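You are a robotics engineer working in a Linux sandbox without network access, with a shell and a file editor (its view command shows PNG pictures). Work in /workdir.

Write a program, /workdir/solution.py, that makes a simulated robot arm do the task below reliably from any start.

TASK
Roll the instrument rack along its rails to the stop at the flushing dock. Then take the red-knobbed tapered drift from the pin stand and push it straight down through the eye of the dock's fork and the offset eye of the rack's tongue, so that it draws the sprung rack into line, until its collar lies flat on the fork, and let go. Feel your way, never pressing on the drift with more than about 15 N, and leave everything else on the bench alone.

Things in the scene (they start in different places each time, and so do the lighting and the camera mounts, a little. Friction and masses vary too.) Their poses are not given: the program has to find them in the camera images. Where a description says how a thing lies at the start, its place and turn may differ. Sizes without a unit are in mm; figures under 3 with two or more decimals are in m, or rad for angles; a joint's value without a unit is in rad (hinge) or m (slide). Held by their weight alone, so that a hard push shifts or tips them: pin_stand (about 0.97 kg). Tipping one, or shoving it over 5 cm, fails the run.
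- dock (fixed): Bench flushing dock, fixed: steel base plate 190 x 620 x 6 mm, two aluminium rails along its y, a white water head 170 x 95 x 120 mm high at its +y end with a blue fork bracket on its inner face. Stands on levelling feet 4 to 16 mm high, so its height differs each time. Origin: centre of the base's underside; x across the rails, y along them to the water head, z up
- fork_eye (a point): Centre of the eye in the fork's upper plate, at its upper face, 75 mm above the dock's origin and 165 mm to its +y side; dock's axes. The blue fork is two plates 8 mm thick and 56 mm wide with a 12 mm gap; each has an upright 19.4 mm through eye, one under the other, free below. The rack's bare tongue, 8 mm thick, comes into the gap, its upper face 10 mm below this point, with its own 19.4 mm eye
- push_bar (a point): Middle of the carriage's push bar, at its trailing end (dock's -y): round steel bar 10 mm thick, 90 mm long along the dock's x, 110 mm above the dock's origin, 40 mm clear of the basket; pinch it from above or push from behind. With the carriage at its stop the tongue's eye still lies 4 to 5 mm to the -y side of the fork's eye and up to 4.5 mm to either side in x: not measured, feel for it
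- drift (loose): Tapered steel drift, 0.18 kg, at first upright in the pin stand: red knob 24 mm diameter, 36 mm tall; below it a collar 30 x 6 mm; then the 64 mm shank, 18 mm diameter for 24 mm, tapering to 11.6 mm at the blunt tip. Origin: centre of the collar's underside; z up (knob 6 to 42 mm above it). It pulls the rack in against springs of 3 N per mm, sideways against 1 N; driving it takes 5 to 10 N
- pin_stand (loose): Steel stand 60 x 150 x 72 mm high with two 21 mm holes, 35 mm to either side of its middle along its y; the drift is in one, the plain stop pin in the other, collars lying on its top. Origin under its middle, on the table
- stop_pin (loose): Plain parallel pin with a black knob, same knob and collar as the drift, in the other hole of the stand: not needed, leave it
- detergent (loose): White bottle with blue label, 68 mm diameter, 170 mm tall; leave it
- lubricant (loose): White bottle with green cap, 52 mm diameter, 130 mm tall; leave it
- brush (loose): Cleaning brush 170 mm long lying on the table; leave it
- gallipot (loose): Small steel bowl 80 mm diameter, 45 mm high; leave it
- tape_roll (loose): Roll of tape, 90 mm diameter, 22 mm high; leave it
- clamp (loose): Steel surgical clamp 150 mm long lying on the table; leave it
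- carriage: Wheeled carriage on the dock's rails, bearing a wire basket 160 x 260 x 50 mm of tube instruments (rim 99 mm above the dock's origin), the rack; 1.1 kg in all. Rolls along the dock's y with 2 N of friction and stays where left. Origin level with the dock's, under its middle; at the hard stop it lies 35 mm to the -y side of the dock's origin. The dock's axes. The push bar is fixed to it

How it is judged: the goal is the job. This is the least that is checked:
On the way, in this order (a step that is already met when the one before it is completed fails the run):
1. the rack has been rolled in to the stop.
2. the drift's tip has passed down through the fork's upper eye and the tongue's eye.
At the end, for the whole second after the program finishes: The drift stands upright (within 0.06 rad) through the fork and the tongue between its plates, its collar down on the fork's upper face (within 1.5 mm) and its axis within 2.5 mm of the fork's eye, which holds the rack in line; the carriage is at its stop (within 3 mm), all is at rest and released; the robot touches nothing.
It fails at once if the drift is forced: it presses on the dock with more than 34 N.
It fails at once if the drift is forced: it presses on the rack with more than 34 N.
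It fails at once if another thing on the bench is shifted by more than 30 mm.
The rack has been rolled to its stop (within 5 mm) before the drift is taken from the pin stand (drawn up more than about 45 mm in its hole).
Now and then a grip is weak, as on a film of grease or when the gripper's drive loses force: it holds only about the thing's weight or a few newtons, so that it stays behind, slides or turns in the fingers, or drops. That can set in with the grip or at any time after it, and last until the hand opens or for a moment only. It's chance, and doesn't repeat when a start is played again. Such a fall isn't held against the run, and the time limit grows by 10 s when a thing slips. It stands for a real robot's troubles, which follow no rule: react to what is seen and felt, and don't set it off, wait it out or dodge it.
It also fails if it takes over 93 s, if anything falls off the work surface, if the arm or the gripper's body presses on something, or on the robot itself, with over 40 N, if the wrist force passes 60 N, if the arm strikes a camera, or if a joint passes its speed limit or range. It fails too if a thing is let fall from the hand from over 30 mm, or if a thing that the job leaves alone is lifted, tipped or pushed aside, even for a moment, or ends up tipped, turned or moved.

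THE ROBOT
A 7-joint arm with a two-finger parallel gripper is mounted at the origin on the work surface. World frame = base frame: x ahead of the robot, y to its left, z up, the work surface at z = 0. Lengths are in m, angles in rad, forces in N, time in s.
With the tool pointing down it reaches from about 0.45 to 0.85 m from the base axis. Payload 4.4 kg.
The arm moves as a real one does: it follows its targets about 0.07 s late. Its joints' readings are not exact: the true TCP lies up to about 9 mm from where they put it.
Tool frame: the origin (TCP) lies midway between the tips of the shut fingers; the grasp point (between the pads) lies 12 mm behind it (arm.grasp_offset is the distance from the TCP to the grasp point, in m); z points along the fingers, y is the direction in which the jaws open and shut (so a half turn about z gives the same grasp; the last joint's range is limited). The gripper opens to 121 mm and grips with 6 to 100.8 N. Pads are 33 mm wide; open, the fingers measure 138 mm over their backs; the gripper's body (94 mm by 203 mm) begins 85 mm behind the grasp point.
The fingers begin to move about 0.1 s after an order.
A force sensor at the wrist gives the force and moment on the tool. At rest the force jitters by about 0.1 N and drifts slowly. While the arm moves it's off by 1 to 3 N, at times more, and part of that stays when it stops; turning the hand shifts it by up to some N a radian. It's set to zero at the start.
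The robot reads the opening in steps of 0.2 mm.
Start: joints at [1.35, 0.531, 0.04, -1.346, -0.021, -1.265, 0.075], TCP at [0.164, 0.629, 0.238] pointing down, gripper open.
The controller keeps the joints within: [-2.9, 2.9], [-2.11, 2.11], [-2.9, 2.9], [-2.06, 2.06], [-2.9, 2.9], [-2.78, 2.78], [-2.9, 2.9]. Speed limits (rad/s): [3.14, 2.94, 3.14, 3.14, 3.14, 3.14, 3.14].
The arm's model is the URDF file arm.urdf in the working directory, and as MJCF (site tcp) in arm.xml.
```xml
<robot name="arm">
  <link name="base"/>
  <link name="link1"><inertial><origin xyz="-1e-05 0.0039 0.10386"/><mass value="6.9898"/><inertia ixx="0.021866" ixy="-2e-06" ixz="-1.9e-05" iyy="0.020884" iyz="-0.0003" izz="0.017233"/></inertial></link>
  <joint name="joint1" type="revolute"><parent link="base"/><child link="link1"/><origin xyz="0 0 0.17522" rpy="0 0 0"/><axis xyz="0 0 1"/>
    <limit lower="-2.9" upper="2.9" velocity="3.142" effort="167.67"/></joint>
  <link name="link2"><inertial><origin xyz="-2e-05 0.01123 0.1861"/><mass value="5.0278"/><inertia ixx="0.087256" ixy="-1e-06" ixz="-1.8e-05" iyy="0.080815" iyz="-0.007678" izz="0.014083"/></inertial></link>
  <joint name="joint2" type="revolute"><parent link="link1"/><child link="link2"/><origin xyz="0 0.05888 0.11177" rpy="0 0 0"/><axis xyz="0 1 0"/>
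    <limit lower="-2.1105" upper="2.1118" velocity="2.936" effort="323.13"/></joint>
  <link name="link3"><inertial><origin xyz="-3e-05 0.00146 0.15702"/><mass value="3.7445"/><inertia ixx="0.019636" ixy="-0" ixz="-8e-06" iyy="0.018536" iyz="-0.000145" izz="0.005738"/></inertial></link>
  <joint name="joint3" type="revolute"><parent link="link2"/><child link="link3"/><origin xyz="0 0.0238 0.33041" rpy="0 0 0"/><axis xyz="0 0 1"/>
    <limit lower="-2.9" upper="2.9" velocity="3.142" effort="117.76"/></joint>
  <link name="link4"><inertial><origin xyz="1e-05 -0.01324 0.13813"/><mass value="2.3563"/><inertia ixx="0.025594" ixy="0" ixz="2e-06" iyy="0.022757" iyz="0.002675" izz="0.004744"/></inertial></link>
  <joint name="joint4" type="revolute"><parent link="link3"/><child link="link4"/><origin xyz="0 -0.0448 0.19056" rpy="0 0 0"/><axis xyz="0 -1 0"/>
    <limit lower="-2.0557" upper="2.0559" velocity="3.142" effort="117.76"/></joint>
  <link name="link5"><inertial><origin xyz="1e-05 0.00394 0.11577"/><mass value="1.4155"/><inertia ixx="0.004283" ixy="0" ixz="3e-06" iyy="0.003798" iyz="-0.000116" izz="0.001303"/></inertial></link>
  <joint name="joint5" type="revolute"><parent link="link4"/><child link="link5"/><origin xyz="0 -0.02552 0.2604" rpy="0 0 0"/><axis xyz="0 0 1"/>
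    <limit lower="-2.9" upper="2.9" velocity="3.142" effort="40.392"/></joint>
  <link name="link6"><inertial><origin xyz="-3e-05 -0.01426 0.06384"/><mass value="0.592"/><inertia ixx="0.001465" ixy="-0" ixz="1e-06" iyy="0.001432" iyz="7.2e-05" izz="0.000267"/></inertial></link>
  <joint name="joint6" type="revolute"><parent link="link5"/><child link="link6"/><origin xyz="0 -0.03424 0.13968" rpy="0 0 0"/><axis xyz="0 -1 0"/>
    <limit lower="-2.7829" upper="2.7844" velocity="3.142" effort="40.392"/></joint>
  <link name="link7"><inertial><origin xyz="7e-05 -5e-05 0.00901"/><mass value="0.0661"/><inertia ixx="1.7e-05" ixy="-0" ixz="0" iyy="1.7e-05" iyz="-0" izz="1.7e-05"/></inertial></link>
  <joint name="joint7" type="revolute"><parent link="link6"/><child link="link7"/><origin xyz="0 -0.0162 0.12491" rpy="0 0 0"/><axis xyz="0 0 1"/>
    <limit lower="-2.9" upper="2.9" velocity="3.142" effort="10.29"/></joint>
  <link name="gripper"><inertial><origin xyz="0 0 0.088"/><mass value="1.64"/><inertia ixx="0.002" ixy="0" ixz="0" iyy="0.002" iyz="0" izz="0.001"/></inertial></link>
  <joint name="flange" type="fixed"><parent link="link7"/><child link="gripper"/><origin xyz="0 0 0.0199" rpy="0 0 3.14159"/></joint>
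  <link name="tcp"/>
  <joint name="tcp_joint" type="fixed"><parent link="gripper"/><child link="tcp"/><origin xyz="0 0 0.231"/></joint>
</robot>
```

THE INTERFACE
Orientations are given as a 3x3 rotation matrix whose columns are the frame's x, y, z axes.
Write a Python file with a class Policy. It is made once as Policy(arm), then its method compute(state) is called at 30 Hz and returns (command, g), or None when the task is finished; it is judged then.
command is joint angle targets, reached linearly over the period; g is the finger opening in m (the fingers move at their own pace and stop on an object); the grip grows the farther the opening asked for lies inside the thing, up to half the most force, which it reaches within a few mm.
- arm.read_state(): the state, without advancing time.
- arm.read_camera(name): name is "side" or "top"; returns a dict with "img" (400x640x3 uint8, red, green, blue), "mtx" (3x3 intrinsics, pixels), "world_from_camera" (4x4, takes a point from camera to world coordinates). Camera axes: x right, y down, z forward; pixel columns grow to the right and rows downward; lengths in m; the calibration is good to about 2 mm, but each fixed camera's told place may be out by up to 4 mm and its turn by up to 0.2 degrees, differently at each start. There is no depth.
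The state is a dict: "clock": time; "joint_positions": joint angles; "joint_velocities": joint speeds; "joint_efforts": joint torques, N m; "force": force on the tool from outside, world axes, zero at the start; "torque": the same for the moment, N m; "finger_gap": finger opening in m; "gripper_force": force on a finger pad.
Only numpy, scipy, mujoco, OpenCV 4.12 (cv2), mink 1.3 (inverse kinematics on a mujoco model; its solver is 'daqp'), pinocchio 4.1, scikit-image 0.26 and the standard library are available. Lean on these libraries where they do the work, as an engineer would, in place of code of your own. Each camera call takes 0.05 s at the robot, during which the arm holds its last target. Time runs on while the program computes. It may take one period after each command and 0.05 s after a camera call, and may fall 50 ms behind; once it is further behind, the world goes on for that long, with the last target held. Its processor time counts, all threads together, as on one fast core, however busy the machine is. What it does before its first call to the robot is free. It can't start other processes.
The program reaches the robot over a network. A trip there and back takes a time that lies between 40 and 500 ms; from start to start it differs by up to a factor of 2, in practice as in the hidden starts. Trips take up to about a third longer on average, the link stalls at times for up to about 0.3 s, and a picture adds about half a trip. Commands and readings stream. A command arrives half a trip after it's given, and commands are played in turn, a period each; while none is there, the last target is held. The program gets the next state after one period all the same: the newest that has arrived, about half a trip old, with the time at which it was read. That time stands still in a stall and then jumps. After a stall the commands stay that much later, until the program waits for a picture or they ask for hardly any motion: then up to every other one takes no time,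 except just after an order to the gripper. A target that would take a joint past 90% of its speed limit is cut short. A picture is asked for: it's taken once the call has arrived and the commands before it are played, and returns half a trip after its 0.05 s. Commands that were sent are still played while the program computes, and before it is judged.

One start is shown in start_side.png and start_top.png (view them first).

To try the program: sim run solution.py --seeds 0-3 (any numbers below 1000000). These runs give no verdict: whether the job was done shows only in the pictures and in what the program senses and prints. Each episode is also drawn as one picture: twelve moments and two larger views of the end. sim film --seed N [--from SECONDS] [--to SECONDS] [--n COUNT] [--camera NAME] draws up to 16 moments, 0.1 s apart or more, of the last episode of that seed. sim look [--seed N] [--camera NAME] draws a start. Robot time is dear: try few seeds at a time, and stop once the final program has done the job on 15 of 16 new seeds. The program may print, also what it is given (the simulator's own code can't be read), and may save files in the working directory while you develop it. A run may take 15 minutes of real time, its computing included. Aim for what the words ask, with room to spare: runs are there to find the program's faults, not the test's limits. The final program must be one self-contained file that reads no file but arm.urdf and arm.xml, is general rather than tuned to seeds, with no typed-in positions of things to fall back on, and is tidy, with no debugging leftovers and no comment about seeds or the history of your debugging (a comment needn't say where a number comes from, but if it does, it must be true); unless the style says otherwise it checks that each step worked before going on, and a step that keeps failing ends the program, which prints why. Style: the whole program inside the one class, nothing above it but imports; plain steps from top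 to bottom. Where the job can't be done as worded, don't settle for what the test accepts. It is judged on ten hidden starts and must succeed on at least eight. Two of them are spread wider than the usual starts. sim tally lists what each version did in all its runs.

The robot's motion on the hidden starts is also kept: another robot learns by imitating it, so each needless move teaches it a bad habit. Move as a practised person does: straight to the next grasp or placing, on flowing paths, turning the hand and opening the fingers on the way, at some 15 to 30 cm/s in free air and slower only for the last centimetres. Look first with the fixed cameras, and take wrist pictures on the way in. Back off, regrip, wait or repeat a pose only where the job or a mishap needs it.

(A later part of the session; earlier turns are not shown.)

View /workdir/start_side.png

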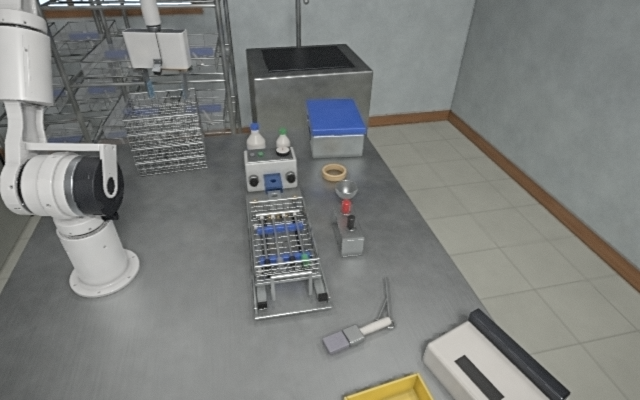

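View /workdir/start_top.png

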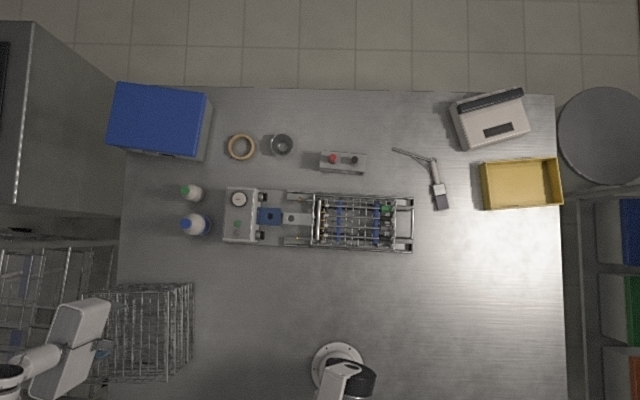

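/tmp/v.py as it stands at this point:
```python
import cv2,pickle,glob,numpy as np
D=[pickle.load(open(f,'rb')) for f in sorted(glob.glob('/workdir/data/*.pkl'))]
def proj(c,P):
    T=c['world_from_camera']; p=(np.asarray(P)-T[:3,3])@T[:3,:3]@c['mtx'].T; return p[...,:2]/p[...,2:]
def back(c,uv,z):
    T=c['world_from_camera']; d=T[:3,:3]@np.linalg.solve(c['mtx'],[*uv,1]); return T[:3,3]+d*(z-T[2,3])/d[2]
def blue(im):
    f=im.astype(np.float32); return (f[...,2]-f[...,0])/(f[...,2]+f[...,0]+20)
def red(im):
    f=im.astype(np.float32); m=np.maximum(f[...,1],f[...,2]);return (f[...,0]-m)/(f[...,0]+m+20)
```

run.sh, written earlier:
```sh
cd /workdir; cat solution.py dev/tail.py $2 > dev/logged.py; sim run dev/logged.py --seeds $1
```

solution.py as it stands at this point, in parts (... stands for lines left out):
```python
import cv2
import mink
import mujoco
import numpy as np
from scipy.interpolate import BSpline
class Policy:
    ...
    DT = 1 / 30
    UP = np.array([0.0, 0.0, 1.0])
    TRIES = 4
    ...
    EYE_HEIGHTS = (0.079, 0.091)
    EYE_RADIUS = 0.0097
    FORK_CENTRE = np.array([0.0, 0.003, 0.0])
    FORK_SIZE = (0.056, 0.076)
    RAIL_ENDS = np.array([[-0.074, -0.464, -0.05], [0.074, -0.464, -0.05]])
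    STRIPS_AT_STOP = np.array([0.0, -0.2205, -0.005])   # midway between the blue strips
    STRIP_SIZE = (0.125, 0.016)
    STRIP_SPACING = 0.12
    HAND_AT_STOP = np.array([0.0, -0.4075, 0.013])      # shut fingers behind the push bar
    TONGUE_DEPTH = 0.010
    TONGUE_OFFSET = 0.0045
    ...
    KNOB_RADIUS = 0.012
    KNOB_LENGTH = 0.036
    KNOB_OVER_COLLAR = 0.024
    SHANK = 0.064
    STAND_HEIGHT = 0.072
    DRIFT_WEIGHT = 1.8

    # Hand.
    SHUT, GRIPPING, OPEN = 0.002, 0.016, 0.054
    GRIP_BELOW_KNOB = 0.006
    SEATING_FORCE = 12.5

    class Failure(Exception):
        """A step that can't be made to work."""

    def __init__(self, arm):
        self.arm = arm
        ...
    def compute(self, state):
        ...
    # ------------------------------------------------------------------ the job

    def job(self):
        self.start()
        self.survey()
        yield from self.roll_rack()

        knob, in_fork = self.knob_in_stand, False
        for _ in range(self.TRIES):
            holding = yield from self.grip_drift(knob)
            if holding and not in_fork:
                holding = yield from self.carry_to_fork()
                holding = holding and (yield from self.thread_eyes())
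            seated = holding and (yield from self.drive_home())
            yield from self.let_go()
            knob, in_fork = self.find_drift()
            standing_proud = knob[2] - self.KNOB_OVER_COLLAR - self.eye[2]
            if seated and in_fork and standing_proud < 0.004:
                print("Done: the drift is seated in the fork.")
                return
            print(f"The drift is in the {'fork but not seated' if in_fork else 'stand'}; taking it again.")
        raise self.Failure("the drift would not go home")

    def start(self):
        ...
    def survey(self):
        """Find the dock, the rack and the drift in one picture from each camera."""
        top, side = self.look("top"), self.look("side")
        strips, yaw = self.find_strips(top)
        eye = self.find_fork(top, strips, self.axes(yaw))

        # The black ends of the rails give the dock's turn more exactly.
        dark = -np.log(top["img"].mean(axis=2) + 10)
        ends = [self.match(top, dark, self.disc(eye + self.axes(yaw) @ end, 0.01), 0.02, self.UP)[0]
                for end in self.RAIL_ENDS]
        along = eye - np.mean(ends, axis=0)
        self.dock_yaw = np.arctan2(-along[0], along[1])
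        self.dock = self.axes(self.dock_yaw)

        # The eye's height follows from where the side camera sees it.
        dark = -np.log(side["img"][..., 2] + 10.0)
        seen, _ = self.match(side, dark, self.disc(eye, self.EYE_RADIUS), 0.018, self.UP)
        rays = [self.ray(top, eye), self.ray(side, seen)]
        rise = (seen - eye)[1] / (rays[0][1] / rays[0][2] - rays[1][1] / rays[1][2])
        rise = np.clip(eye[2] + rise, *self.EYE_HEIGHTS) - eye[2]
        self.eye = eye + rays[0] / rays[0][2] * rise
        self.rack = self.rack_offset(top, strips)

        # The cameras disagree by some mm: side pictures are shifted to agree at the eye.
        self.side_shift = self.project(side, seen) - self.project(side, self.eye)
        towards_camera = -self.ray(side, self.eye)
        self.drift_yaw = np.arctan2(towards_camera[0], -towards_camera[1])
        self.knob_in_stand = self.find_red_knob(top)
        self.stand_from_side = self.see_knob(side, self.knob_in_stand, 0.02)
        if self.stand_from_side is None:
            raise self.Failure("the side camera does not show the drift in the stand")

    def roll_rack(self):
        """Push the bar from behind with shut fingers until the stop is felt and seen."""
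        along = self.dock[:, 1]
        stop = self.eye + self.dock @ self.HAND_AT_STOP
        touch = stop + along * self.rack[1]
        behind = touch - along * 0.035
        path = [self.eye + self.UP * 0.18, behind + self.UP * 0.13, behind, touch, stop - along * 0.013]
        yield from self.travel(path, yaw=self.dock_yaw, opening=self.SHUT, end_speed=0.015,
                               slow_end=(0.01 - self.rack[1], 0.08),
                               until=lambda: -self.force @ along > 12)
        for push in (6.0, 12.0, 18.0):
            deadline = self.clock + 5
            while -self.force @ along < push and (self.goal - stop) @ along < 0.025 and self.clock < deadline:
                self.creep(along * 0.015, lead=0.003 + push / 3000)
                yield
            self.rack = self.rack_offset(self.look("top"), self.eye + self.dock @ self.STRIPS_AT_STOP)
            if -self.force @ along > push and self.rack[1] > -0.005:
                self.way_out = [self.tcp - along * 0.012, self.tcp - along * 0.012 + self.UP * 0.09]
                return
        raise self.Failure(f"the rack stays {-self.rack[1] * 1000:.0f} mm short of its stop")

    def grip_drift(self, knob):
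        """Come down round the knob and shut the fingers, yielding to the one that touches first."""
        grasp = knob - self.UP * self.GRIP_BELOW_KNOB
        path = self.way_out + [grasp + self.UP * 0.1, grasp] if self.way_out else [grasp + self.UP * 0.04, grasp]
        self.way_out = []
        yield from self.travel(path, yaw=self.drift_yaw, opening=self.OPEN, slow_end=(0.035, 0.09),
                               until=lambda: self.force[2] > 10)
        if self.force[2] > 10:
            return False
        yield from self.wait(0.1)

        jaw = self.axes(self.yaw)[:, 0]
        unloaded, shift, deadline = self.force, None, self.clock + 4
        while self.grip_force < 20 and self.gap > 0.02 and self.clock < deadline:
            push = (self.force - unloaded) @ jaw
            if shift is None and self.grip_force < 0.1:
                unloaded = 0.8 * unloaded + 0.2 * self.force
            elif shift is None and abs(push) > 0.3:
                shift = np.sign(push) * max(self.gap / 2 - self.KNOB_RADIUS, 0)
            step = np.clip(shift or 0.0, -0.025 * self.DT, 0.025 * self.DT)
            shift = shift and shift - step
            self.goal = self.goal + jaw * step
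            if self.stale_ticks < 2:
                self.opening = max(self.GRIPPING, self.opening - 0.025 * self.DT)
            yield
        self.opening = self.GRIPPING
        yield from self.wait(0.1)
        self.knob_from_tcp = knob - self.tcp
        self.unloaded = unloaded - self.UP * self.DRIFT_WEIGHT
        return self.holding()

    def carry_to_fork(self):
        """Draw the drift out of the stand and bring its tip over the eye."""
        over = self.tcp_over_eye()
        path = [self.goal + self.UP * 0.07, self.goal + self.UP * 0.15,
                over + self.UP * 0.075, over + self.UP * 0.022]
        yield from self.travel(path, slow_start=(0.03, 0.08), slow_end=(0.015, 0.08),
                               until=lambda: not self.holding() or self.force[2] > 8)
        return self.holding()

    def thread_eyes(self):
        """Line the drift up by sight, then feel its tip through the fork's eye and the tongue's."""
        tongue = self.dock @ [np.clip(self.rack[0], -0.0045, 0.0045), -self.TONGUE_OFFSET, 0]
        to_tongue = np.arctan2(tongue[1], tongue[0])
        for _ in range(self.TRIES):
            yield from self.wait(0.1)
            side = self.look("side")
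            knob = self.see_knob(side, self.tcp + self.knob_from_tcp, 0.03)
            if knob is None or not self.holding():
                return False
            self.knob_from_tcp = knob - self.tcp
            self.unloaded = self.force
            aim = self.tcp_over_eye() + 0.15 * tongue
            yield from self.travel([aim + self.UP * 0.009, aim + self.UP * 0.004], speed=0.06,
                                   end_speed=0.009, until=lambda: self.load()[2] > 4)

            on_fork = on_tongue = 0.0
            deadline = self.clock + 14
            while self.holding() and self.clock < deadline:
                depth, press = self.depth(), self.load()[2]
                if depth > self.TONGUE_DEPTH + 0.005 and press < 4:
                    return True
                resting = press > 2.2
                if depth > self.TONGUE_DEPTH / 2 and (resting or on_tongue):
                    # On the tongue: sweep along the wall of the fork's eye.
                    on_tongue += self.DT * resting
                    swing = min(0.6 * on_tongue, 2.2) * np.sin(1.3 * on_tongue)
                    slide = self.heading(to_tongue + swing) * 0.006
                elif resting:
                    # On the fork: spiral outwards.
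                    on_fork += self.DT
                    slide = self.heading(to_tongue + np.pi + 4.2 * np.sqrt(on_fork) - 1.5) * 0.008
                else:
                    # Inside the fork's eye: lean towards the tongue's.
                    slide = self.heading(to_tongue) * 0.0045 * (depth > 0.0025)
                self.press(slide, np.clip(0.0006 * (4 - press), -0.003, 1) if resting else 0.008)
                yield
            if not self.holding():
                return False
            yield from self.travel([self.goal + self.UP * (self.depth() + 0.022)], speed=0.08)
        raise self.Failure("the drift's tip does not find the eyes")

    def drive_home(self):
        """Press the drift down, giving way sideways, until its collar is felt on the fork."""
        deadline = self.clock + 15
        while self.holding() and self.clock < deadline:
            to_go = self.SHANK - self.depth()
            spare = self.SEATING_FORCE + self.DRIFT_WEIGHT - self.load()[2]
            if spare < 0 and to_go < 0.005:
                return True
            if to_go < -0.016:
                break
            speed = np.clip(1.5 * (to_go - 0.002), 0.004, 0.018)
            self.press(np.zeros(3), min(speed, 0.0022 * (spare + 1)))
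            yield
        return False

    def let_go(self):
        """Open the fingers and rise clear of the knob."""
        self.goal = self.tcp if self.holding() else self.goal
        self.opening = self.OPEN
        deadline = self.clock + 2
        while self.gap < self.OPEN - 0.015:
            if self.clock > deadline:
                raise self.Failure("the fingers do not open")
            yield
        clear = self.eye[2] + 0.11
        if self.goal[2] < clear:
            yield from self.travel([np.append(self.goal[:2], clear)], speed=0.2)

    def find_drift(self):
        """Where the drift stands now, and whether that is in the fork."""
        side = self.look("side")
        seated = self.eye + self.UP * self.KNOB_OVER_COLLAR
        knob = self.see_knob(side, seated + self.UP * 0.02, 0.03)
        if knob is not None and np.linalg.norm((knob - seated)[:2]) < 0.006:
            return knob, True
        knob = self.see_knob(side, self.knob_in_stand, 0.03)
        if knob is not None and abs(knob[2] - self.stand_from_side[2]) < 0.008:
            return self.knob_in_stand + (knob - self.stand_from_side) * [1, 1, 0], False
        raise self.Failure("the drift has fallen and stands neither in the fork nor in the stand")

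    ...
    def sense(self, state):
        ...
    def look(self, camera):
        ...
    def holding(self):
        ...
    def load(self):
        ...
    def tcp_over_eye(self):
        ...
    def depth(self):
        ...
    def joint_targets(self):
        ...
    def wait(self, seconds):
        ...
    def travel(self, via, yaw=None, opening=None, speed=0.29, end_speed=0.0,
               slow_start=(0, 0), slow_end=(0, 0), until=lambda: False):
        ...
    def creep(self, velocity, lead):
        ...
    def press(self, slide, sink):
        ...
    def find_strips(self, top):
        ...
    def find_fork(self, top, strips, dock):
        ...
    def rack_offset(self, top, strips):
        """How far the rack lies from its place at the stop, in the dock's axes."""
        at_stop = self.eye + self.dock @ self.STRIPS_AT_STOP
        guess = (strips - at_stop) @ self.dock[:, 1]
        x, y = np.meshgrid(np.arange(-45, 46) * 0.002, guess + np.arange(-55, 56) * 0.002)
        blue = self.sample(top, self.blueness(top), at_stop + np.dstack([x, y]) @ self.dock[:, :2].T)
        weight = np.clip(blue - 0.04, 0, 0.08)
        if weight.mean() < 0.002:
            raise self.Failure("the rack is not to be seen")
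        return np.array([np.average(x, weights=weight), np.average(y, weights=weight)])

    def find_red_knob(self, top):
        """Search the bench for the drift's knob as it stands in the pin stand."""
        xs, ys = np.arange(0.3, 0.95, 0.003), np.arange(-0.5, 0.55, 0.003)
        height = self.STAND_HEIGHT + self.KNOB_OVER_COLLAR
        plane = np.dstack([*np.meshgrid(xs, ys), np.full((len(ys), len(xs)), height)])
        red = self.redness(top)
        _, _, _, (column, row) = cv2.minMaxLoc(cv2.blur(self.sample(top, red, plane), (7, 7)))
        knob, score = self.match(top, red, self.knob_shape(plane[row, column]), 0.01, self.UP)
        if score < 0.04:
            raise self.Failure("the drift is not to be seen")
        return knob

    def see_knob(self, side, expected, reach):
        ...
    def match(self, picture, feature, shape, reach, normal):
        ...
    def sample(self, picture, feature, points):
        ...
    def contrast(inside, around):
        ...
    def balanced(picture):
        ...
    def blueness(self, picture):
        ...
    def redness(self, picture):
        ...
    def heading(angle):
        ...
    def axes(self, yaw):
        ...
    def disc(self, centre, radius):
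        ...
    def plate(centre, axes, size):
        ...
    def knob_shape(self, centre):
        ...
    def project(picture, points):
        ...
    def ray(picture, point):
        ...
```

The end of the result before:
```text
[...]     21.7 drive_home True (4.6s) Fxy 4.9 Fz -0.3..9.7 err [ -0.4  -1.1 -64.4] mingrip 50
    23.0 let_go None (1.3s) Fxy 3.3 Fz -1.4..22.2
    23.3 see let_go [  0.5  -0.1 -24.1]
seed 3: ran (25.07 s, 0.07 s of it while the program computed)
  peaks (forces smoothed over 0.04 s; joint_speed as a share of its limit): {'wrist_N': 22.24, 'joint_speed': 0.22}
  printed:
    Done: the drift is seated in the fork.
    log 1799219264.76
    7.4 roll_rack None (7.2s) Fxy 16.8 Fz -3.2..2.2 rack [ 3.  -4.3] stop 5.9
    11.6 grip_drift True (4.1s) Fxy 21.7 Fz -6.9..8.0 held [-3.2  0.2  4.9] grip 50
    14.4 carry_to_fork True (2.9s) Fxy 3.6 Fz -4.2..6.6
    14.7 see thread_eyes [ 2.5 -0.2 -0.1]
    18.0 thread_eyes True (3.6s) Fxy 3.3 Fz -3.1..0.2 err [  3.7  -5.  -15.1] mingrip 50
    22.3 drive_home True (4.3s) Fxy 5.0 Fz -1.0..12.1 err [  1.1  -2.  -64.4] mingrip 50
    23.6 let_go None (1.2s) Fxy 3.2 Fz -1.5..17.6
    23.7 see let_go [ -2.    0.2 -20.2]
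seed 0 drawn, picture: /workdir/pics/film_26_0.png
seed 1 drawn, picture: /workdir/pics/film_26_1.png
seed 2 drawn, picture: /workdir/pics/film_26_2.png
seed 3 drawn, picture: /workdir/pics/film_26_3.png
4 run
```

```bash
cd /tmp; cat > l.py <<'E'
from v import *
import sys
np.set_printoptions(precision=1,suppress=True,linewidth=200,floatmode='fixed',sign=' ')
f,t0,t1,st=sys.argv[1],*map(float,sys.argv[2:5])
log,pics,info=pickle.load(open(glob.glob(f'/workdir/logs/*{f}*')[0],'rb'))
for i,(tag,t,goal,tcp,F,M,g,gm,gf,q,dp) in enumerate(log):
    if t0<=t<=t1 and i%st==0: print(tag[:6],f'{t:.2f}',tcp*1e3,(goal-tcp)*1e3,F,f'{g*1e3:.1f} {gm*1e3:.1f} {gf:.1f} d {dp*1e3:.1f}')
E
cat > p.py <<'E'
from v import *
import sys
rows=[]
for f in sorted(glob.glob('/workdir/logs/*.pkl'))[-int(sys.argv[1]):]:
    log,pics,info=pickle.load(open(f,'rb'))
    side=[p for p in pics if p[1]=='side']; r=[]
    for p,at in ((side[0],info['knob_in_stand']),(side[-1],info['knob_in_stand']),(side[min(1,len(side)-1)],info['eye']+[0,0,.05]),(side[-1],info['eye']+[0,0,.05])):
        u,v=proj(p[2],at).astype(int); r.append(cv2.resize(p[2]['img'][v-26:v+26,u-20:u+20,::-1],None,fx=5,fy=5,interpolation=cv2.INTER_CUBIC))
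    r=np.hstack(r); cv2.putText(r,f[-10:-4],(5,20),0,.6,(0,255,255),1); rows.append(r)
rows+=[rows[0]*0]*(len(rows)%2)
cv2.imwrite('a.png',np.vstack([np.hstack(rows[i:i+2]) for i in range(0,len(rows),2)]))
E
python p.py 4; python l.py 264.28 16.2 22.6 3; echo; python l.py 264.76 5.5 8 2; python l.py 264.76 10.7 12.3 2
```

View /tmp/a.png

```text
thread 16.24 [ 468.6  181.6  160.0] [-0.3 -0.7 -1.4] [ 0.2 -0.1 -1.9] 16.0 23.0 50.3 d 9.8
thread 16.34 [ 468.4  181.3  159.2] [-0.4 -0.8 -1.4] [ 0.1  0.1 -1.6] 16.0 23.0 50.3 d 10.6
thread 16.44 [ 468.4  181.1  158.5] [-0.5 -1.0 -1.4] [ 0.3  0.9 -1.5] 16.0 23.0 50.3 d 11.4
thread 16.54 [ 468.3  180.8  157.7] [-0.6 -1.0 -1.5] [ 0.4  1.2 -0.8] 16.0 23.0 50.3 d 12.1
thread 16.64 [ 468.3  180.6  157.0] [-0.6 -0.9 -1.6] [ 0.7  2.0 -0.4] 16.0 23.0 50.3 d 12.8
thread 16.74 [ 468.2  180.5  156.2] [-0.7 -0.9 -1.4] [ 1.1  2.3  0.2] 16.0 23.0 50.3 d 13.6
thread 16.79 [ 468.2  180.4  155.9] [-0.8 -1.0 -1.3] [ 1.2  2.5  0.2] 16.0 23.0 50.3 d 14.0
thread 16.94 [ 468.0  180.3  155.0] [-0.6 -0.9 -0.5] [ 1.8  3.1  0.8] 16.0 23.0 50.3 d 14.8
thread 17.04 [ 468.0  180.2  154.9] [-0.6 -0.9 -0.5] [ 2.0  3.2  1.0] 16.0 23.0 50.3 d 14.9
drive_ 17.14 [ 467.9  180.0  154.7] [-0.2 -0.3 -1.5] [ 2.3  3.8  1.4] 16.0 23.0 50.4 d 15.1
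drive_ 17.19 [ 467.9  179.9  154.7] [ 0.1  0.3 -3.3] [ 2.1  3.7  1.6] 16.0 23.0 50.4 d 15.1
drive_ 17.34 [ 468.0  179.9  153.3] [ 0.3  0.9 -3.7] [ 1.9  4.4  1.9] 16.0 23.0 50.3 d 16.5
drive_ 17.43 [ 468.2  180.0  152.0] [ 0.3  1.5 -4.2] [ 1.5  4.3  1.7] 16.0 23.0 50.3 d 17.8
drive_ 17.55 [ 468.4  180.5  149.6] [ 0.3  1.7 -3.6] [ 1.7  4.2  1.4] 16.0 23.0 50.3 d 20.2
drive_ 17.64 [ 468.4  181.0  147.9] [ 0.5  1.7 -3.7] [ 1.5  3.3  1.1] 16.0 23.0 50.3 d 21.9
drive_ 17.73 [ 468.4  181.5  146.1] [ 0.7  1.5 -3.7] [ 1.5  2.5  0.3] 16.0 23.0 50.3 d 23.7
drive_ 17.84 [ 468.5  182.1  144.1] [ 0.9  1.2 -3.5] [ 1.3  2.0 -0.1] 16.0 23.0 50.3 d 25.7
drive_ 17.95 [ 468.6  182.6  142.2] [ 0.9  1.0 -3.4] [ 0.5  1.1  1.0] 16.0 23.0 50.3 d 27.6
drive_ 18.05 [ 468.8  182.9  140.5] [ 0.7  0.8 -3.5] [ 0.3  0.7  2.0] 16.0 23.0 50.3 d 29.3
drive_ 18.14 [ 469.0  183.0  138.9] [ 0.5  0.7 -3.7] [ 0.0  0.7  2.0] 16.0 23.0 50.3 d 30.9
drive_ 18.24 [ 469.1  183.2  137.2] [ 0.4  0.5 -3.8] [ 0.2  0.7  2.4] 16.0 23.0 50.3 d 32.6
drive_ 18.34 [ 469.3  183.4  135.4] [ 0.2  0.4 -3.8] [ 0.1  0.3  2.7] 16.0 23.0 50.3 d 34.4
drive_ 18.44 [ 469.4  183.5  133.7] [ 0.1  0.3 -3.9] [-0.3  0.5  4.0] 16.0 23.0 50.3 d 36.1
drive_ 18.54 [ 469.5  183.7  132.0] [-0.1  0.2 -4.0] [-0.5  0.5  4.7] 16.0 23.0 50.3 d 37.8
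drive_ 18.64 [ 469.6  183.8  130.3] [-0.3  0.2 -4.0] [-0.5  0.9  6.1] 16.0 23.0 50.3 d 39.6
drive_ 18.74 [ 469.7  183.9  128.5] [-0.3  0.1 -3.8] [-0.3  1.1  6.2] 16.0 23.0 50.3 d 41.3
drive_ 18.85 [ 469.7  184.0  126.7] [-0.4  0.1 -3.4] [-0.2  0.8  6.8] 16.0 23.0 50.3 d 43.1
drive_ 18.94 [ 469.7  184.1  125.4] [-0.4  0.1 -3.4] [-0.4  0.7  7.4] 16.0 23.0 50.3 d 44.5
drive_ 18.97 [ 469.7  184.1  125.0] [-0.5  0.2 -3.9] [-0.4  0.8  7.5] 16.0 23.0 50.3 d 44.8
drive_ 19.14 [ 469.7  184.2  122.8] [-0.5  0.1 -2.0] [-0.4  0.2  8.0] 16.0 23.0 50.3 d 47.0
drive_ 19.24 [ 469.7  184.2  122.6] [-0.6  0.1 -2.9] [-0.9  0.1  8.8] 16.0 23.0 50.3 d 47.2
drive_ 19.34 [ 469.7  184.3  121.7] [-0.6  0.1 -3.1] [-0.4 -0.0  8.5] 16.0 23.0 50.3 d 48.1
drive_ 19.44 [ 469.7  184.3  120.8] [-0.6  0.1 -3.2] [-0.3 -0.2  8.7] 16.0 23.0 50.3 d 49.0
drive_ 19.54 [ 469.7  184.3  119.8] [-0.6  0.1 -3.1] [-0.3  0.1  9.2] 16.0 23.0 50.3 d 50.0
drive_ 19.64 [ 469.7  184.3  118.8] [-0.7  0.1 -3.0] [-0.3 -0.2  8.5] 16.0 23.0 50.3 d 51.0
drive_ 19.73 [ 469.7  184.3  117.8] [-0.6  0.0 -3.1] [-0.2 -0.2  8.6] 16.0 23.0 50.3 d 52.0
drive_ 19.85 [ 469.7  184.3  116.8] [-0.7  0.0 -3.1] [-0.3 -0.2  8.7] 16.0 23.0 50.3 d 53.0
drive_ 19.94 [ 469.8  184.3  115.9] [-0.7  0.0 -3.2] [-0.2  0.3  8.8] 16.0 23.0 50.3 d 53.9
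drive_ 20.04 [ 469.8  184.3  114.9] [-0.7  0.0 -3.1] [-0.2  0.1  9.1] 16.0 23.0 50.3 d 54.9
drive_ 20.14 [ 469.8  184.3  113.9] [-0.7  0.0 -3.0] [-0.1  0.3  9.2] 16.0 23.0 50.3 d 55.9
drive_ 20.25 [ 469.8  184.3  112.9] [-0.7  0.0 -2.8] [-0.2  0.2  9.3] 16.0 23.0 50.3 d 56.9
drive_ 20.34 [ 469.8  184.3  112.0] [-0.7  0.0 -2.6] [-0.3 -0.1  9.3] 16.0 23.0 50.3 d 57.8
drive_ 20.44 [ 469.8  184.3  111.1] [-0.8  0.0 -2.3] [-0.3  0.2  9.5] 16.0 23.0 50.3 d 58.7
drive_ 20.53 [ 469.8  184.3  110.4] [-0.8  0.1 -2.0] [-0.2  0.2  9.2] 16.0 23.0 50.3 d 59.4
drive_ 20.64 [ 469.8  184.3  109.7] [-0.8  0.1 -1.7] [-0.2  0.1  9.5] 16.0 23.0 50.3 d 60.1
drive_ 20.74 [ 469.8  184.3  109.3] [-0.8  0.1 -1.6] [-0.3 -0.1  9.5] 16.0 23.0 50.3 d 60.5
drive_ 20.84 [ 469.8  184.3  108.9] [-0.8  0.1 -1.6] [-0.3 -0.1  9.4] 16.0 23.0 50.3 d 60.9
drive_ 20.94 [ 469.8  184.3  108.5] [-0.8  0.1 -1.7] [-0.4 -0.2  9.3] 16.0 23.0 50.3 d 61.3
drive_ 21.04 [ 469.8  184.3  108.1] [-0.8  0.1 -1.7] [-0.2  0.1  9.5] 16.0 23.0 50.3 d 61.7
drive_ 21.14 [ 469.8  184.3  107.7] [-0.8  0.1 -1.7] [-0.3  0.1  9.3] 16.0 23.0 50.3 d 62.1
drive_ 21.24 [ 469.8  184.3  107.3] [-0.8  0.1 -1.7] [-0.4  0.1  9.5] 16.0 23.0 50.3 d 62.5
drive_ 21.34 [ 469.8  184.3  106.9] [-0.8  0.1 -1.7] [-0.3 -0.1  9.5] 16.0 23.0 50.3 d 62.9
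drive_ 21.44 [ 469.8  184.3  106.5] [-0.8  0.1 -1.7] [-0.2 -0.2  9.3] 16.0 23.0 50.3 d 63.3
drive_ 21.55 [ 469.8  184.3  106.1] [-0.8  0.1 -1.6] [-0.2 -0.1  9.5] 16.0 23.0 50.3 d 63.8
drive_ 21.64 [ 469.8  184.3  105.7] [-0.8  0.1 -1.7] [-0.1 -0.1  9.5] 16.0 23.0 50.3 d 64.1
let_go 21.74 [ 469.8  184.2  105.4] [-0.0  0.0  0.0] [-1.4 -0.1 16.4] 54.0 23.0 50.3 d 64.4
let_go 21.85 [ 469.8  184.2  105.4] [-0.0  0.0  0.0] [-2.6 -0.7 20.2] 54.0 23.0 50.3 d 64.4
let_go 21.94 [ 469.8  184.2  105.4] [-0.0  0.0  0.0] [-2.3 -0.3 13.4] 54.0 23.0 50.3 d 64.4
let_go 22.03 [ 469.8  184.2  105.4] [ 0.0  0.0  0.1] [ 0.4  0.0  0.4] 54.0 27.6 0.0 d 64.4
let_go 22.14 [ 469.7  184.1  105.1] [ 0.2  0.1  0.7] [-0.2  0.0  0.0] 54.0 43.6 0.0 d 64.8
let_go 22.25 [ 469.6  184.1  105.0] [ 0.3  0.2  4.7] [ 0.1 -0.1  0.2] 54.0 53.0 0.0 d 64.8
let_go 22.34 [ 469.4  184.0  105.0] [  0.4   0.2  13.4] [ 0.3 -0.1  0.2] 54.0 53.7 0.0 d 64.8
let_go 22.44 [ 468.9  183.9  105.7] [  1.0   0.4  26.1] [-0.2 -0.4 -1.0] 54.0 54.0 0.0 d 64.1
let_go 22.54 [ 468.7  183.7  111.3] [  1.1   0.5  38.6] [-0.0 -0.5 -1.1] 54.0 54.0 0.0 d 58.6

roll_r 5.51 [ 431.5 -202.8  101.3] [-0.1  1.5 -0.2] [ 0.3 -1.1  0.6] 2.0 1.9 0.7 d 0.0
roll_r 5.57 [ 431.6 -202.3  101.3] [-0.0  2.0 -0.2] [ 0.1 -2.3  1.3] 2.0 1.9 1.0 d 0.0
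roll_r 5.63 [ 431.5 -201.8  101.1] [ 0.1  2.5 -0.0] [ 0.3 -2.5  1.4] 2.0 1.9 1.1 d 0.0
roll_r 5.69 [ 431.6 -201.1  101.0] [ 0.2  2.8  0.0] [ 0.2 -2.4  1.3] 2.0 1.9 1.1 d 0.0
roll_r 5.78 [ 431.7 -200.0  101.0] [ 0.2  2.7  0.0] [ 0.9 -2.5  1.2] 2.0 1.9 1.1 d 0.0
roll_r 5.83 [ 431.7 -199.2  101.1] [ 0.2  2.8  0.0] [ 0.8 -2.5  0.9] 2.0 1.9 1.1 d 0.0
roll_r 5.91 [ 431.9 -198.0  101.1] [ 0.2  2.7  0.0] [ 0.5 -2.3  0.6] 2.0 1.9 1.1 d 0.0
roll_r 5.97 [ 431.9 -197.1  101.1] [ 0.2  2.7  0.0] [ 0.9 -2.1  0.7] 2.0 1.9 1.1 d 0.0
roll_r 6.03 [ 432.1 -196.1  101.1] [ 0.2  2.7 -0.0] [ 0.8 -2.3  0.7] 2.0 1.9 1.1 d 0.0
roll_r 6.11 [ 432.2 -194.9  101.1] [ 0.2  2.5 -0.0] [ 0.9 -2.4  0.7] 2.0 1.9 1.1 d 0.0
roll_r 6.17 [ 432.3 -193.9  101.1] [ 0.2  2.5 -0.0] [ 1.0 -2.5  0.6] 2.0 1.9 1.1 d 0.0
roll_r 6.24 [ 432.4 -192.8  101.1] [ 0.2  2.5 -0.0] [ 0.8 -2.4  0.6] 2.0 1.9 1.1 d 0.0
roll_r 6.30 [ 432.5 -192.0  101.1] [ 0.2  2.6 -0.0] [ 1.0 -2.5  0.5] 2.0 1.9 1.1 d 0.0
roll_r 6.38 [ 432.6 -190.8  101.1] [ 0.2  2.4 -0.0] [ 1.0 -2.3 -0.0] 2.0 1.9 1.1 d 0.0
roll_r 6.44 [ 432.7 -189.8  101.1] [ 0.2  2.4 -0.0] [ 1.2 -2.4  0.2] 2.0 1.9 1.1 d 0.0
roll_r 6.51 [ 432.8 -188.8  101.1] [ 0.2  2.4 -0.0] [ 1.2 -2.5  0.4] 2.0 1.9 1.1 d 0.0
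roll_r 6.58 [ 432.9 -187.8  101.1] [ 0.2  2.4 -0.0] [ 1.2 -2.3  0.3] 2.0 1.9 1.1 d 0.0
roll_r 6.63 [ 433.0 -186.9  101.1] [ 0.3  2.5 -0.0] [ 1.5 -2.0  0.3] 2.0 1.9 1.1 d 0.0
roll_r 6.71 [ 433.1 -185.8  101.1] [ 0.2  2.4 -0.0] [ 1.2 -2.3  0.1] 2.0 1.9 1.1 d 0.0
roll_r 7.06 [ 433.3 -184.8  101.3] [ 0.2  2.4 -0.2] [ -0.1 -12.0  -2.2] 2.0 1.9 5.9 d 0.0
roll_r 7.12 [ 433.3 -184.8  101.3] [ 0.3  3.4 -0.2] [ -0.4 -11.9  -2.4] 2.0 1.9 5.9 d 0.0
roll_r 7.18 [ 433.3 -184.8  101.3] [ 0.4  4.4 -0.2] [ -0.4 -13.4  -2.0] 2.0 1.9 6.6 d 0.0
roll_r 7.26 [ 433.3 -184.7  101.3] [ 0.5  5.2 -0.2] [ -0.6 -16.8  -3.2] 2.0 1.9 8.3 d 0.0
grip_d 7.47 [ 433.3 -184.5  101.5] [ 0.3  4.0 -0.3] [ -0.5 -21.3  -6.0] 2.2 1.9 10.6 d 0.0
grip_d 7.53 [ 433.3 -184.6  101.5] [ 0.0  0.9  0.5] [ -0.6 -21.5  -6.0] 2.9 1.9 10.6 d 0.0
grip_d 7.61 [ 433.3 -184.7  101.5] [-0.4 -3.3  3.7] [  1.7 -15.7  -6.1] 3.9 1.9 7.8 d 0.0
grip_d 7.67 [ 433.1 -185.0  101.7] [-0.6 -6.8 10.1] [ 1.6 -5.6 -3.8] 5.3 2.2 2.7 d 0.0
grip_d 7.74 [ 431.6 -185.9  103.2] [ 0.6 -8.7 17.9] [-0.4  0.6 -1.7] 7.1 2.7 0.0 d 0.0
grip_d 7.80 [ 430.9 -188.4  107.4] [ 1.2 -7.6 25.4] [-0.5 -0.7 -1.7] 9.1 3.4 0.0 d 0.0
grip_d 7.88 [ 430.9 -192.4  117.1] [ 1.1 -4.1 26.5] [-0.1 -1.0 -0.7] 11.3 4.8 0.0 d 0.0
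grip_d 7.94 [ 431.3 -194.5  127.9] [ 1.4 -1.6 24.5] [-0.3 -0.3 -0.3] 13.8 6.5 0.0 d 0.0
grip_d 8.00 [ 431.5 -195.3  137.8] [  4.3   0.8  22.2] [-0.5 -0.4  0.1] 16.5 8.0 0.0 d 0.0
grip_d 10.73 [710.3 -48.1  89.9] [ 0.2 -0.0  0.1] [-0.0 -0.1 -0.2] 34.8 40.9 0.0 d 0.0
grip_d 10.81 [710.3 -48.1  89.9] [ 0.2 -0.0  0.1] [-0.2  0.0 -0.0] 33.2 39.0 0.0 d 0.0
grip_d 10.88 [710.3 -48.1  89.9] [ 0.2 -0.0  0.1] [-0.1 -0.1 -0.2] 31.5 37.3 0.0 d 0.0
grip_d 10.94 [710.3 -48.1  89.9] [ 0.2 -0.0  0.1] [ 0.0 -0.2 -0.1] 29.8 35.6 0.0 d 0.0
grip_d 11.00 [710.3 -48.1  89.9] [ 0.2 -0.0  0.1] [ 0.0  0.0 -0.1] 28.2 34.1 0.0 d 0.0
grip_d 11.07 [710.3 -48.1  89.9] [ 0.2 -0.0  0.1] [-0.1 -0.0 -0.2] 26.5 32.4 0.0 d 0.0
grip_d 11.08 [710.3 -48.1  89.9] [ 0.2 -0.0  0.1] [ 0.1  0.1 -0.2] 24.8 31.9 0.0 d 0.0
grip_d 11.21 [710.7 -48.1  90.0] [ 1.4 -0.2  0.0] [ 0.7  0.0 -0.6] 23.2 29.0 0.3 d 0.0
grip_d 11.28 [710.7 -48.1  90.0] [ 2.6 -0.3  0.0] [ 0.5 -0.0 -0.6] 21.5 27.8 0.4 d 0.0
grip_d 11.33 [710.8 -48.1  90.0] [ 2.6 -0.3 -0.0] [ 1.2 -0.1 -0.3] 19.8 27.1 0.8 d 0.0
grip_d 11.40 [711.9 -48.1  90.6] [ 1.4 -0.2 -0.6] [-0.5  0.1 -0.4] 18.2 25.7 0.0 d 0.0
grip_d 11.47 [713.5 -48.2  91.1] [-0.2 -0.2 -1.1] [-0.9  0.1  0.2] 16.5 24.0 1.5 d 0.0
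grip_d 11.54 [713.6 -48.3  91.1] [-0.3 -0.1 -1.1] [-3.6  1.2  7.9] 16.0 23.2 50.4 d 0.0
carry_ 11.59 [713.6 -48.3  91.1] [-0.3 -0.1 -0.5] [-3.3  1.2  6.5] 16.0 23.2 50.4 d 80.1
carry_ 11.68 [713.6 -48.3  91.1] [-0.3 -0.1  1.4] [-3.4  1.2  6.5] 16.0 23.2 50.4 d 80.1
carry_ 11.74 [713.6 -48.3  91.1] [-0.3 -0.1  5.7] [-3.3  1.4  6.5] 16.0 23.2 50.4 d 80.1
carry_ 11.80 [713.6 -48.3  91.1] [-0.3 -0.1 10.9] [-2.5  1.3  5.2] 16.0 23.2 50.4 d 80.1
carry_ 11.88 [713.5 -48.3  91.4] [-0.2 -0.1 15.9] [ 0.1 -0.0 -3.1] 16.0 23.2 50.4 d 79.8
carry_ 11.93 [712.9 -48.3  93.1] [ 0.4 -0.0 19.5] [ 0.4  0.2 -3.6] 16.0 23.2 50.4 d 78.1
carry_ 12.01 [712.9 -48.5  98.5] [  0.5   0.1  19.4] [ 0.3 -0.1 -3.4] 16.0 23.2 50.4 d 72.7
carry_ 12.07 [713.1 -48.6 104.7] [  0.2   0.3  19.0] [ 0.0 -0.3 -2.5] 16.0 23.2 50.4 d 66.5
carry_ 12.14 [713.5 -48.7 110.8] [-0.2  0.3 20.7] [ 0.3  0.0 -1.8] 16.0 23.2 50.4 d 60.3
carry_ 12.21 [713.6 -48.6 116.5] [-0.3  0.2 25.1] [-0.3  0.0 -1.7] 16.0 23.2 50.4 d 54.7
carry_ 12.28 [713.5 -48.6 122.0] [-0.1  0.2 31.8] [-0.1  0.1 -2.4] 16.0 23.2 50.4 d 49.2
```

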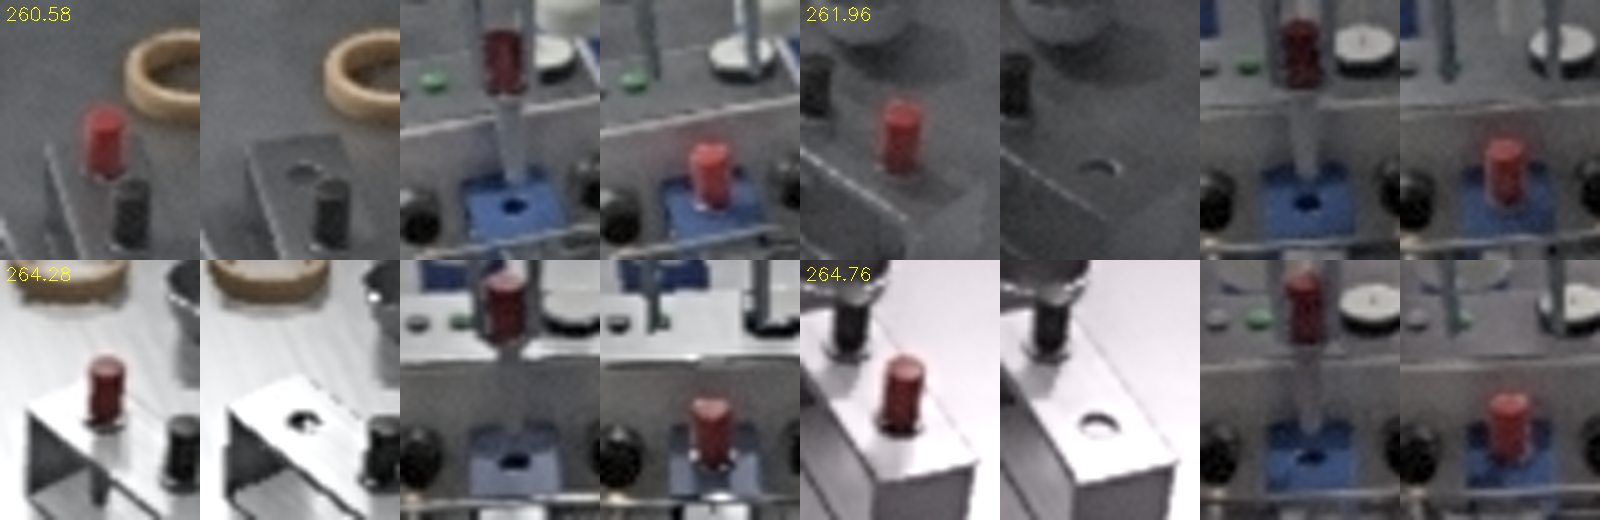

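```bash
cd /workdir; python - <<'E'
s=open('solution.py').read()
def rep(a,b):
    global s
    assert s.count(a)==1,a
    s=s.replace(a,b)
def between(a,b,new):
    global s
    i=s.index(a); j=s.index(b,i); s=s[:i]+new+s[j:]
between("        guess = (strips - at_stop)","    def find_red_knob",'''        guess = (strips - at_stop) @ self.dock[:, 1]
        blue, found = self.blueness(top), []
        for strip in (-self.STRIP_SPACING / 2, self.STRIP_SPACING / 2):
            x, y = np.meshgrid(np.arange(-45, 46) * 0.002, guess + strip + np.arange(-22, 23) * 0.002)
            weight = self.sample(top, blue, at_stop + np.dstack([x, y]) @ self.dock[:, :2].T)
            weight = np.clip(weight - 0.04, 0, 0.08)
            if weight.mean() > 0.002:
                found.append([np.average(x, weights=weight), np.average(y - strip, weights=weight)])
        if not found:
            raise self.Failure("the rack is not where it should be")
        return np.mean(found, axis=0)

''')
rep("        yield from self.roll_rack()\n","        way_out = yield from self.roll_rack()\n")
rep("            holding = yield from self.grip_drift(knob)\n","            holding = yield from self.grip_drift(knob, way_out)\n            way_out = []\n")
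rep('''until the stop is felt and seen."""''','''until the stop is felt and seen.

        Gives the via points that lead clear of the bar.
        """''')
rep('''                self.way_out = [self.tcp - along * 0.012, self.tcp - along * 0.012 + self.UP * 0.09]
                return
''','''                back = self.tcp - along * 0.012
                return [back, back + self.UP * 0.09]
''')
rep("(6.0, 12.0, 18.0)","(6.5, 12.0, 18.0)")
rep("def grip_drift(self, knob):","def grip_drift(self, knob, way_out):")
between("        path = self.way_out +","        yield from self.travel(path, yaw=self.drift_yaw",'''        lead_in = way_out + [grasp + self.UP * 0.1] if way_out else []
        path = lead_in + [grasp + self.UP * 0.045, grasp]
''')
rep('''                               until=lambda: not self.holding() or self.force[2] > 8)
        return self.holding()''','''                               until=lambda: not self.holding() or (near_fork() and self.load()[2] > 8))
        return self.holding()''')
rep('''        path = [self.goal + self.UP * 0.07, self''','''
        def near_fork():
            return np.linalg.norm((self.tcp - over)[:2]) < 0.03

        path = [self.goal + self.UP * 0.07, self''')
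between("            side = self.look(\"side\")\n            knob = self.see_knob(side, self.tcp","            self.unloaded = self.force\n",'''            side = self.look("side")
            if not self.holding():
                return False
            expected = self.tcp + self.knob_from_tcp
            knob = self.see_knob(side, expected, 0.03)
            if knob is not None:
                self.knob_from_tcp = self.knob_from_tcp + (knob - expected) * [0.6, 0.6, 1.0]
''')
between("                depth, press = self.depth()","                if depth > self.TONGUE_DEPTH / 2",'''                # What bears on the tip, apart from rubbing on the eye's wall.
                bearing = self.load()[2] - 0.5 * np.linalg.norm(self.load()[:2])
                depth, resting = self.depth(), bearing > 2.0
                if depth > self.TONGUE_DEPTH + 0.004 and not resting:
                    return True
''')
rep("0.0045 * (depth > 0.0025)","0.004 * (0.0025 < depth < self.TONGUE_DEPTH + 0.001)")
rep("np.clip(0.0006 * (4 - press), -0.003, 1) if resting","max(0.0004 * (3.5 - bearing), -0.003) if resting")
between("        deadline = self.clock + 15\n","    def let_go",'''        deadline, usual = self.clock + 18, 0.0
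        while self.holding() and self.clock < deadline:
            to_go = self.SHANK - self.depth()
            push = self.load()[2] - self.DRIFT_WEIGHT
            if to_go < 0.004 and push > min(usual + 2.5, self.MOST_PUSH - 0.7) and push > 6:
                return True
            if to_go < -0.018:
                break
            usual += (push - usual) * self.DT / 0.5 if to_go < 0.004 else (push - usual) * 0.3
            # The collar lands slowly enough for the force to stay within bounds.
            landing = max(0.0008, 0.0003 * (self.MOST_PUSH - 2 - push))
            speed = np.clip(1.6 * (to_go - 0.0012), landing, 0.02)
            self.press(np.zeros(3), min(speed, 0.0022 * (self.MOST_PUSH - push)))
            yield
        return False

''')
rep("SEATING_FORCE = 12.5","MOST_PUSH = 15.0")
open('solution.py','w').write(s)
E
bash dev/run.sh 4-11 | grep -v -e drawn -e printed
```

```text
seed 4: ran (24.31 s, 0.06 s of it while the program computed)
  peaks (forces smoothed over 0.04 s; joint_speed as a share of its limit): {'wrist_N': 14.18, 'joint_speed': 0.21}
    Done: the drift is seated in the fork.
    log 1799219444.89
    7.1 roll_rack [array([ 0.45585838, -0.21355683,  0.09844633]), array([ 0.45585838, -0.21355683,  0.18844633])] (6.9s) Fxy 6.4 Fz -2.1..2.1 rack [ 0.5 -0.7] stop 0.8
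    11.7 grip_drift True (4.6s) Fxy 13.9 Fz -4.2..10.3 held [-3.8  0.2  5. ] grip 50
    14.0 carry_to_fork True (2.3s) Fxy 3.2 Fz -3.0..6.8
    14.2 see thread_eyes [ 2.7 -0.4 -3.1]
    17.1 thread_eyes True (3.1s) Fxy 0.6 Fz -2.7..-0.2 err [  0.5  -5.1 -14. ] mingrip 50
    21.7 drive_home True (4.6s) Fxy 2.9 Fz -1.4..12.8 err [  0.6  -2.6 -62.9] mingrip 50
    22.9 let_go None (1.2s) Fxy 1.3 Fz -1.7..14.7
    23.0 see let_go [  0.6  -0.1 -19.2]
seed 5: ran (26.45 s, 0.07 s of it while the program computed)
  peaks (forces smoothed over 0.04 s; joint_speed as a share of its limit): {'wrist_N': 14.55, 'joint_speed': 0.23}
    Done: the drift is seated in the fork.
    log 1799219450.34
    7.6 roll_rack [array([ 0.46412379, -0.19425484,  0.1001226 ]), array([ 0.46412379, -0.19425484,  0.1901226 ])] (7.1s) Fxy 5.8 Fz -1.6..2.7 rack [-1.3  0.8] stop 3.0
    11.9 grip_drift True (4.3s) Fxy 11.8 Fz -4.4..11.1 held [-3.5  0.4  4.8] grip 50
    14.8 carry_to_fork True (2.9s) Fxy 4.9 Fz -3.1..9.1
    15.1 see thread_eyes [ 3.2 -0.4  2.7]
    18.1 thread_eyes True (3.3s) Fxy 0.8 Fz -2.7..-0.3 err [ -1.2  -4.6 -14.2] mingrip 50
    23.7 drive_home True (5.6s) Fxy 2.5 Fz -1.2..12.4 err [  0.   -1.8 -64.6] mingrip 50
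    24.9 let_go None (1.2s) Fxy 2.0 Fz -1.8..14.9
    25.1 see let_go [  0.9  -0.1 -19.8]
seed 6: ran (30.07 s, 0.07 s of it while the program computed)
  peaks (forces smoothed over 0.04 s; joint_speed as a share of its limit): {'wrist_N': 16.11, 'joint_speed': 0.24}
    Done: the drift is seated in the fork.
    log 1799219456.21
    7.1 roll_rack [array([ 0.43241857, -0.22108853,  0.10060231]), array([ 0.43241857, -0.22108853,  0.19060231])] (6.8s) Fxy 5.7 Fz -1.8..2.1 rack [0.4 1.7] stop 4.2
    11.9 grip_drift True (4.9s) Fxy 15.2 Fz -5.4..1.7 held [-0.2  0.1  5.9] grip 50
    14.2 carry_to_fork True (2.2s) Fxy 2.1 Fz -2.7..0.3
    14.5 see thread_eyes [-0.3  0.   2.3]
    17.9 thread_eyes True (3.7s) Fxy 2.3 Fz -2.2..0.4 err [  0.7  -4.3 -14.2] mingrip 50
    27.3 drive_home True (9.5s) Fxy 2.6 Fz -0.1..14.5 err [  1.1  -0.2 -67. ] mingrip 50
    28.6 let_go None (1.2s) Fxy 1.6 Fz -1.5..16.4
    28.7 see let_go [  1.   -0.1 -18.8]
seed 7: ran (26.91 s, 0.07 s of it while the program computed)
  peaks (forces smoothed over 0.04 s; joint_speed as a share of its limit): {'wrist_N': 15.78, 'joint_speed': 0.22}
    Done: the drift is seated in the fork.
    log 1799219448.99
    7.3 roll_rack [array([ 0.45019354, -0.18761755,  0.10255609]), array([ 0.45019354, -0.18761755,  0.19255609])] (7.1s) Fxy 6.2 Fz -1.7..1.8 rack [-3.8 -0.4] stop 4.6
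    12.2 grip_drift True (4.9s) Fxy 13.0 Fz -2.4..2.9 held [-4.4  0.7  6.3] grip 50
    14.7 carry_to_fork True (2.5s) Fxy 2.0 Fz -3.5..2.6
    15.1 see thread_eyes [ 1.3 -0.1  2.8]
    18.1 thread_eyes True (3.4s) Fxy 1.5 Fz -2.9..-0.4 err [ -2.9  -3.7 -14.2] mingrip 50
    24.3 drive_home True (6.2s) Fxy 2.6 Fz -0.9..13.9 err [ -0.   -1.8 -63.8] mingrip 50
    25.5 let_go None (1.2s) Fxy 2.0 Fz -1.3..15.9
    25.6 see let_go [ -0.6   0.1 -19.3]
seed 8: ran (30.09 s, 0.05 s of it while the program computed)
  peaks (forces smoothed over 0.04 s; joint_speed as a share of its limit): {'wrist_N': 15.54, 'joint_speed': 0.25}
    The drift is in the stand; taking it again.
    Done: the drift is seated in the fork.
    log 1799219541.51
    7.0 roll_rack [array([ 0.47219011, -0.18189162,  0.09281615]), array([ 0.47219011, -0.18189162,  0.18281615])] (6.8s) Fxy 6.3 Fz -1.8..1.7 rack [-4.5  0.5] stop 5.1
    11.0 grip_drift True (3.9s) Fxy 14.9 Fz -5.8..2.9 held [-5.   0.8  5.9] grip 50
    11.7 carry_to_fork False (0.8s) Fxy 1.8 Fz -1.9..2.6
    12.7 let_go None (1.0s) Fxy 0.9 Fz -1.4..3.5
    13.1 see let_go none
    13.1 see let_go [-0.3  0.1 -1.2]
    15.8 grip_drift True (2.8s) Fxy 2.3 Fz -1.3..5.1 held [-4.9  1.1  5.8] grip 50
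    19.0 carry_to_fork True (3.2s) Fxy 7.7 Fz -5.0..4.4
    19.3 see thread_eyes [ 3.8 -0.2 -2. ]
    22.4 thread_eyes True (3.4s) Fxy 3.7 Fz -2.8..0.4 err [ -2.7  -2.6 -14.2] mingrip 50
    27.5 drive_home True (5.1s) Fxy 3.9 Fz -1.1..10.8 err [ -0.1   1.1 -64.5] mingrip 50
    28.6 let_go None (1.2s) Fxy 1.9 Fz -1.3..13.0
    28.8 see let_go [  0.5  -0.  -21.1]
seed 9: ran (29.06 s, 0.07 s of it while the program computed)
  peaks (forces smoothed over 0.04 s; joint_speed as a share of its limit): {'wrist_N': 15.35, 'joint_speed': 0.24}
    The drift is in the fork but not seated; taking it again.
    Done: the drift is seated in the fork.
    log 1799219523.44
    6.7 roll_rack [array([ 0.5050443 , -0.23095084,  0.09707675]), array([ 0.5050443 , -0.23095084,  0.18707675])] (6.4s) Fxy 4.7 Fz -2.2..2.1 rack [3.3 1.5] stop -0.0
    10.8 grip_drift True (4.1s) Fxy 10.5 Fz -4.1..1.3 held [-0.3  0.1  5.9] grip 50
    13.6 carry_to_fork True (2.9s) Fxy 6.3 Fz -3.6..0.6
    13.9 see thread_eyes [ 2.9 -0.3 -0.8]
    16.7 thread_eyes True (3.1s) Fxy 3.0 Fz -3.0..-0.1 err [  2.3  -3.  -14. ] mingrip 50
    21.9 drive_home True (5.1s) Fxy 2.4 Fz -2.3..9.9 err [  0.5  -0.3 -64.4] mingrip 50
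    23.0 let_go None (1.2s) Fxy 1.9 Fz -1.6..10.9
    23.2 see let_go [ -0.   0. -16.]
    25.8 grip_drift True (2.6s) Fxy 4.6 Fz -4.2..3.2 held [ 0.4 -0.2  5.9] grip 50
    26.2 drive_home True (0.4s) Fxy 1.8 Fz -4.9..4.4 err [ -0.    0.  -60.1] mingrip 50
    27.5 let_go None (1.3s) Fxy 3.8 Fz -1.4..15.2
    27.7 see let_go [  0.4  -0.1 -16.6]
seed 10: ran (25.68 s, 0.07 s of it while the program computed)
  peaks (forces smoothed over 0.04 s; joint_speed as a share of its limit): {'wrist_N': 15.79, 'joint_speed': 0.23}
    Done: the drift is seated in the fork.
    log 1799219514.81
    7.2 roll_rack [array([ 0.44788565, -0.22053734,  0.10219021]), array([ 0.44788565, -0.22053734,  0.19219021])] (6.9s) Fxy 6.4 Fz -2.1..2.0 rack [-2.3  1.3] stop 1.0
    11.8 grip_drift True (4.6s) Fxy 16.0 Fz -5.0..2.5 held [-5.1  0.5  5.9] grip 50
    14.4 carry_to_fork True (2.6s) Fxy 4.4 Fz -4.0..2.6
    14.7 see thread_eyes [ 1.2 -0.1  4.4]
    17.6 thread_eyes True (3.2s) Fxy 1.8 Fz -2.7..-0.2 err [ -1.8  -4.  -14. ] mingrip 50
    23.0 drive_home True (5.4s) Fxy 2.2 Fz -0.5..11.5 err [  0.5  -1.  -64.6] mingrip 50
    24.2 let_go None (1.2s) Fxy 1.2 Fz -1.2..12.5
    24.4 see let_go [  0.9  -0.1 -17. ]
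seed 11: ran (25.99 s, 0.07 s of it while the program computed)
  peaks (forces smoothed over 0.04 s; joint_speed as a share of its limit): {'wrist_N': 15.09, 'joint_speed': 0.23}
    Done: the drift is seated in the fork.
    log 1799219524.00
    7.5 roll_rack [array([ 0.40386116, -0.21346296,  0.10183551]), array([ 0.40386116, -0.21346296,  0.19183551])] (7.3s) Fxy 6.4 Fz -1.6..2.0 rack [-4.1  1.4] stop 3.2
    11.9 grip_drift True (4.4s) Fxy 15.0 Fz -3.7..1.4 held [-7.1  0.6  6.2] grip 50
    14.4 carry_to_fork True (2.5s) Fxy 4.7 Fz -3.4..1.1
    14.7 see thread_eyes [ 1.8 -0.1  3.3]
    17.7 thread_eyes True (3.3s) Fxy 4.0 Fz -2.1..1.4 err [ -2.3  -2.8 -14. ] mingrip 50
    23.4 drive_home True (5.6s) Fxy 4.0 Fz 0.0..12.8 err [  0.6   0.7 -64.4] mingrip 50
    24.6 let_go None (1.2s) Fxy 2.1 Fz -1.2..14.5
    24.7 see let_go [ -0.3   0.  -19.3]
8 run
```

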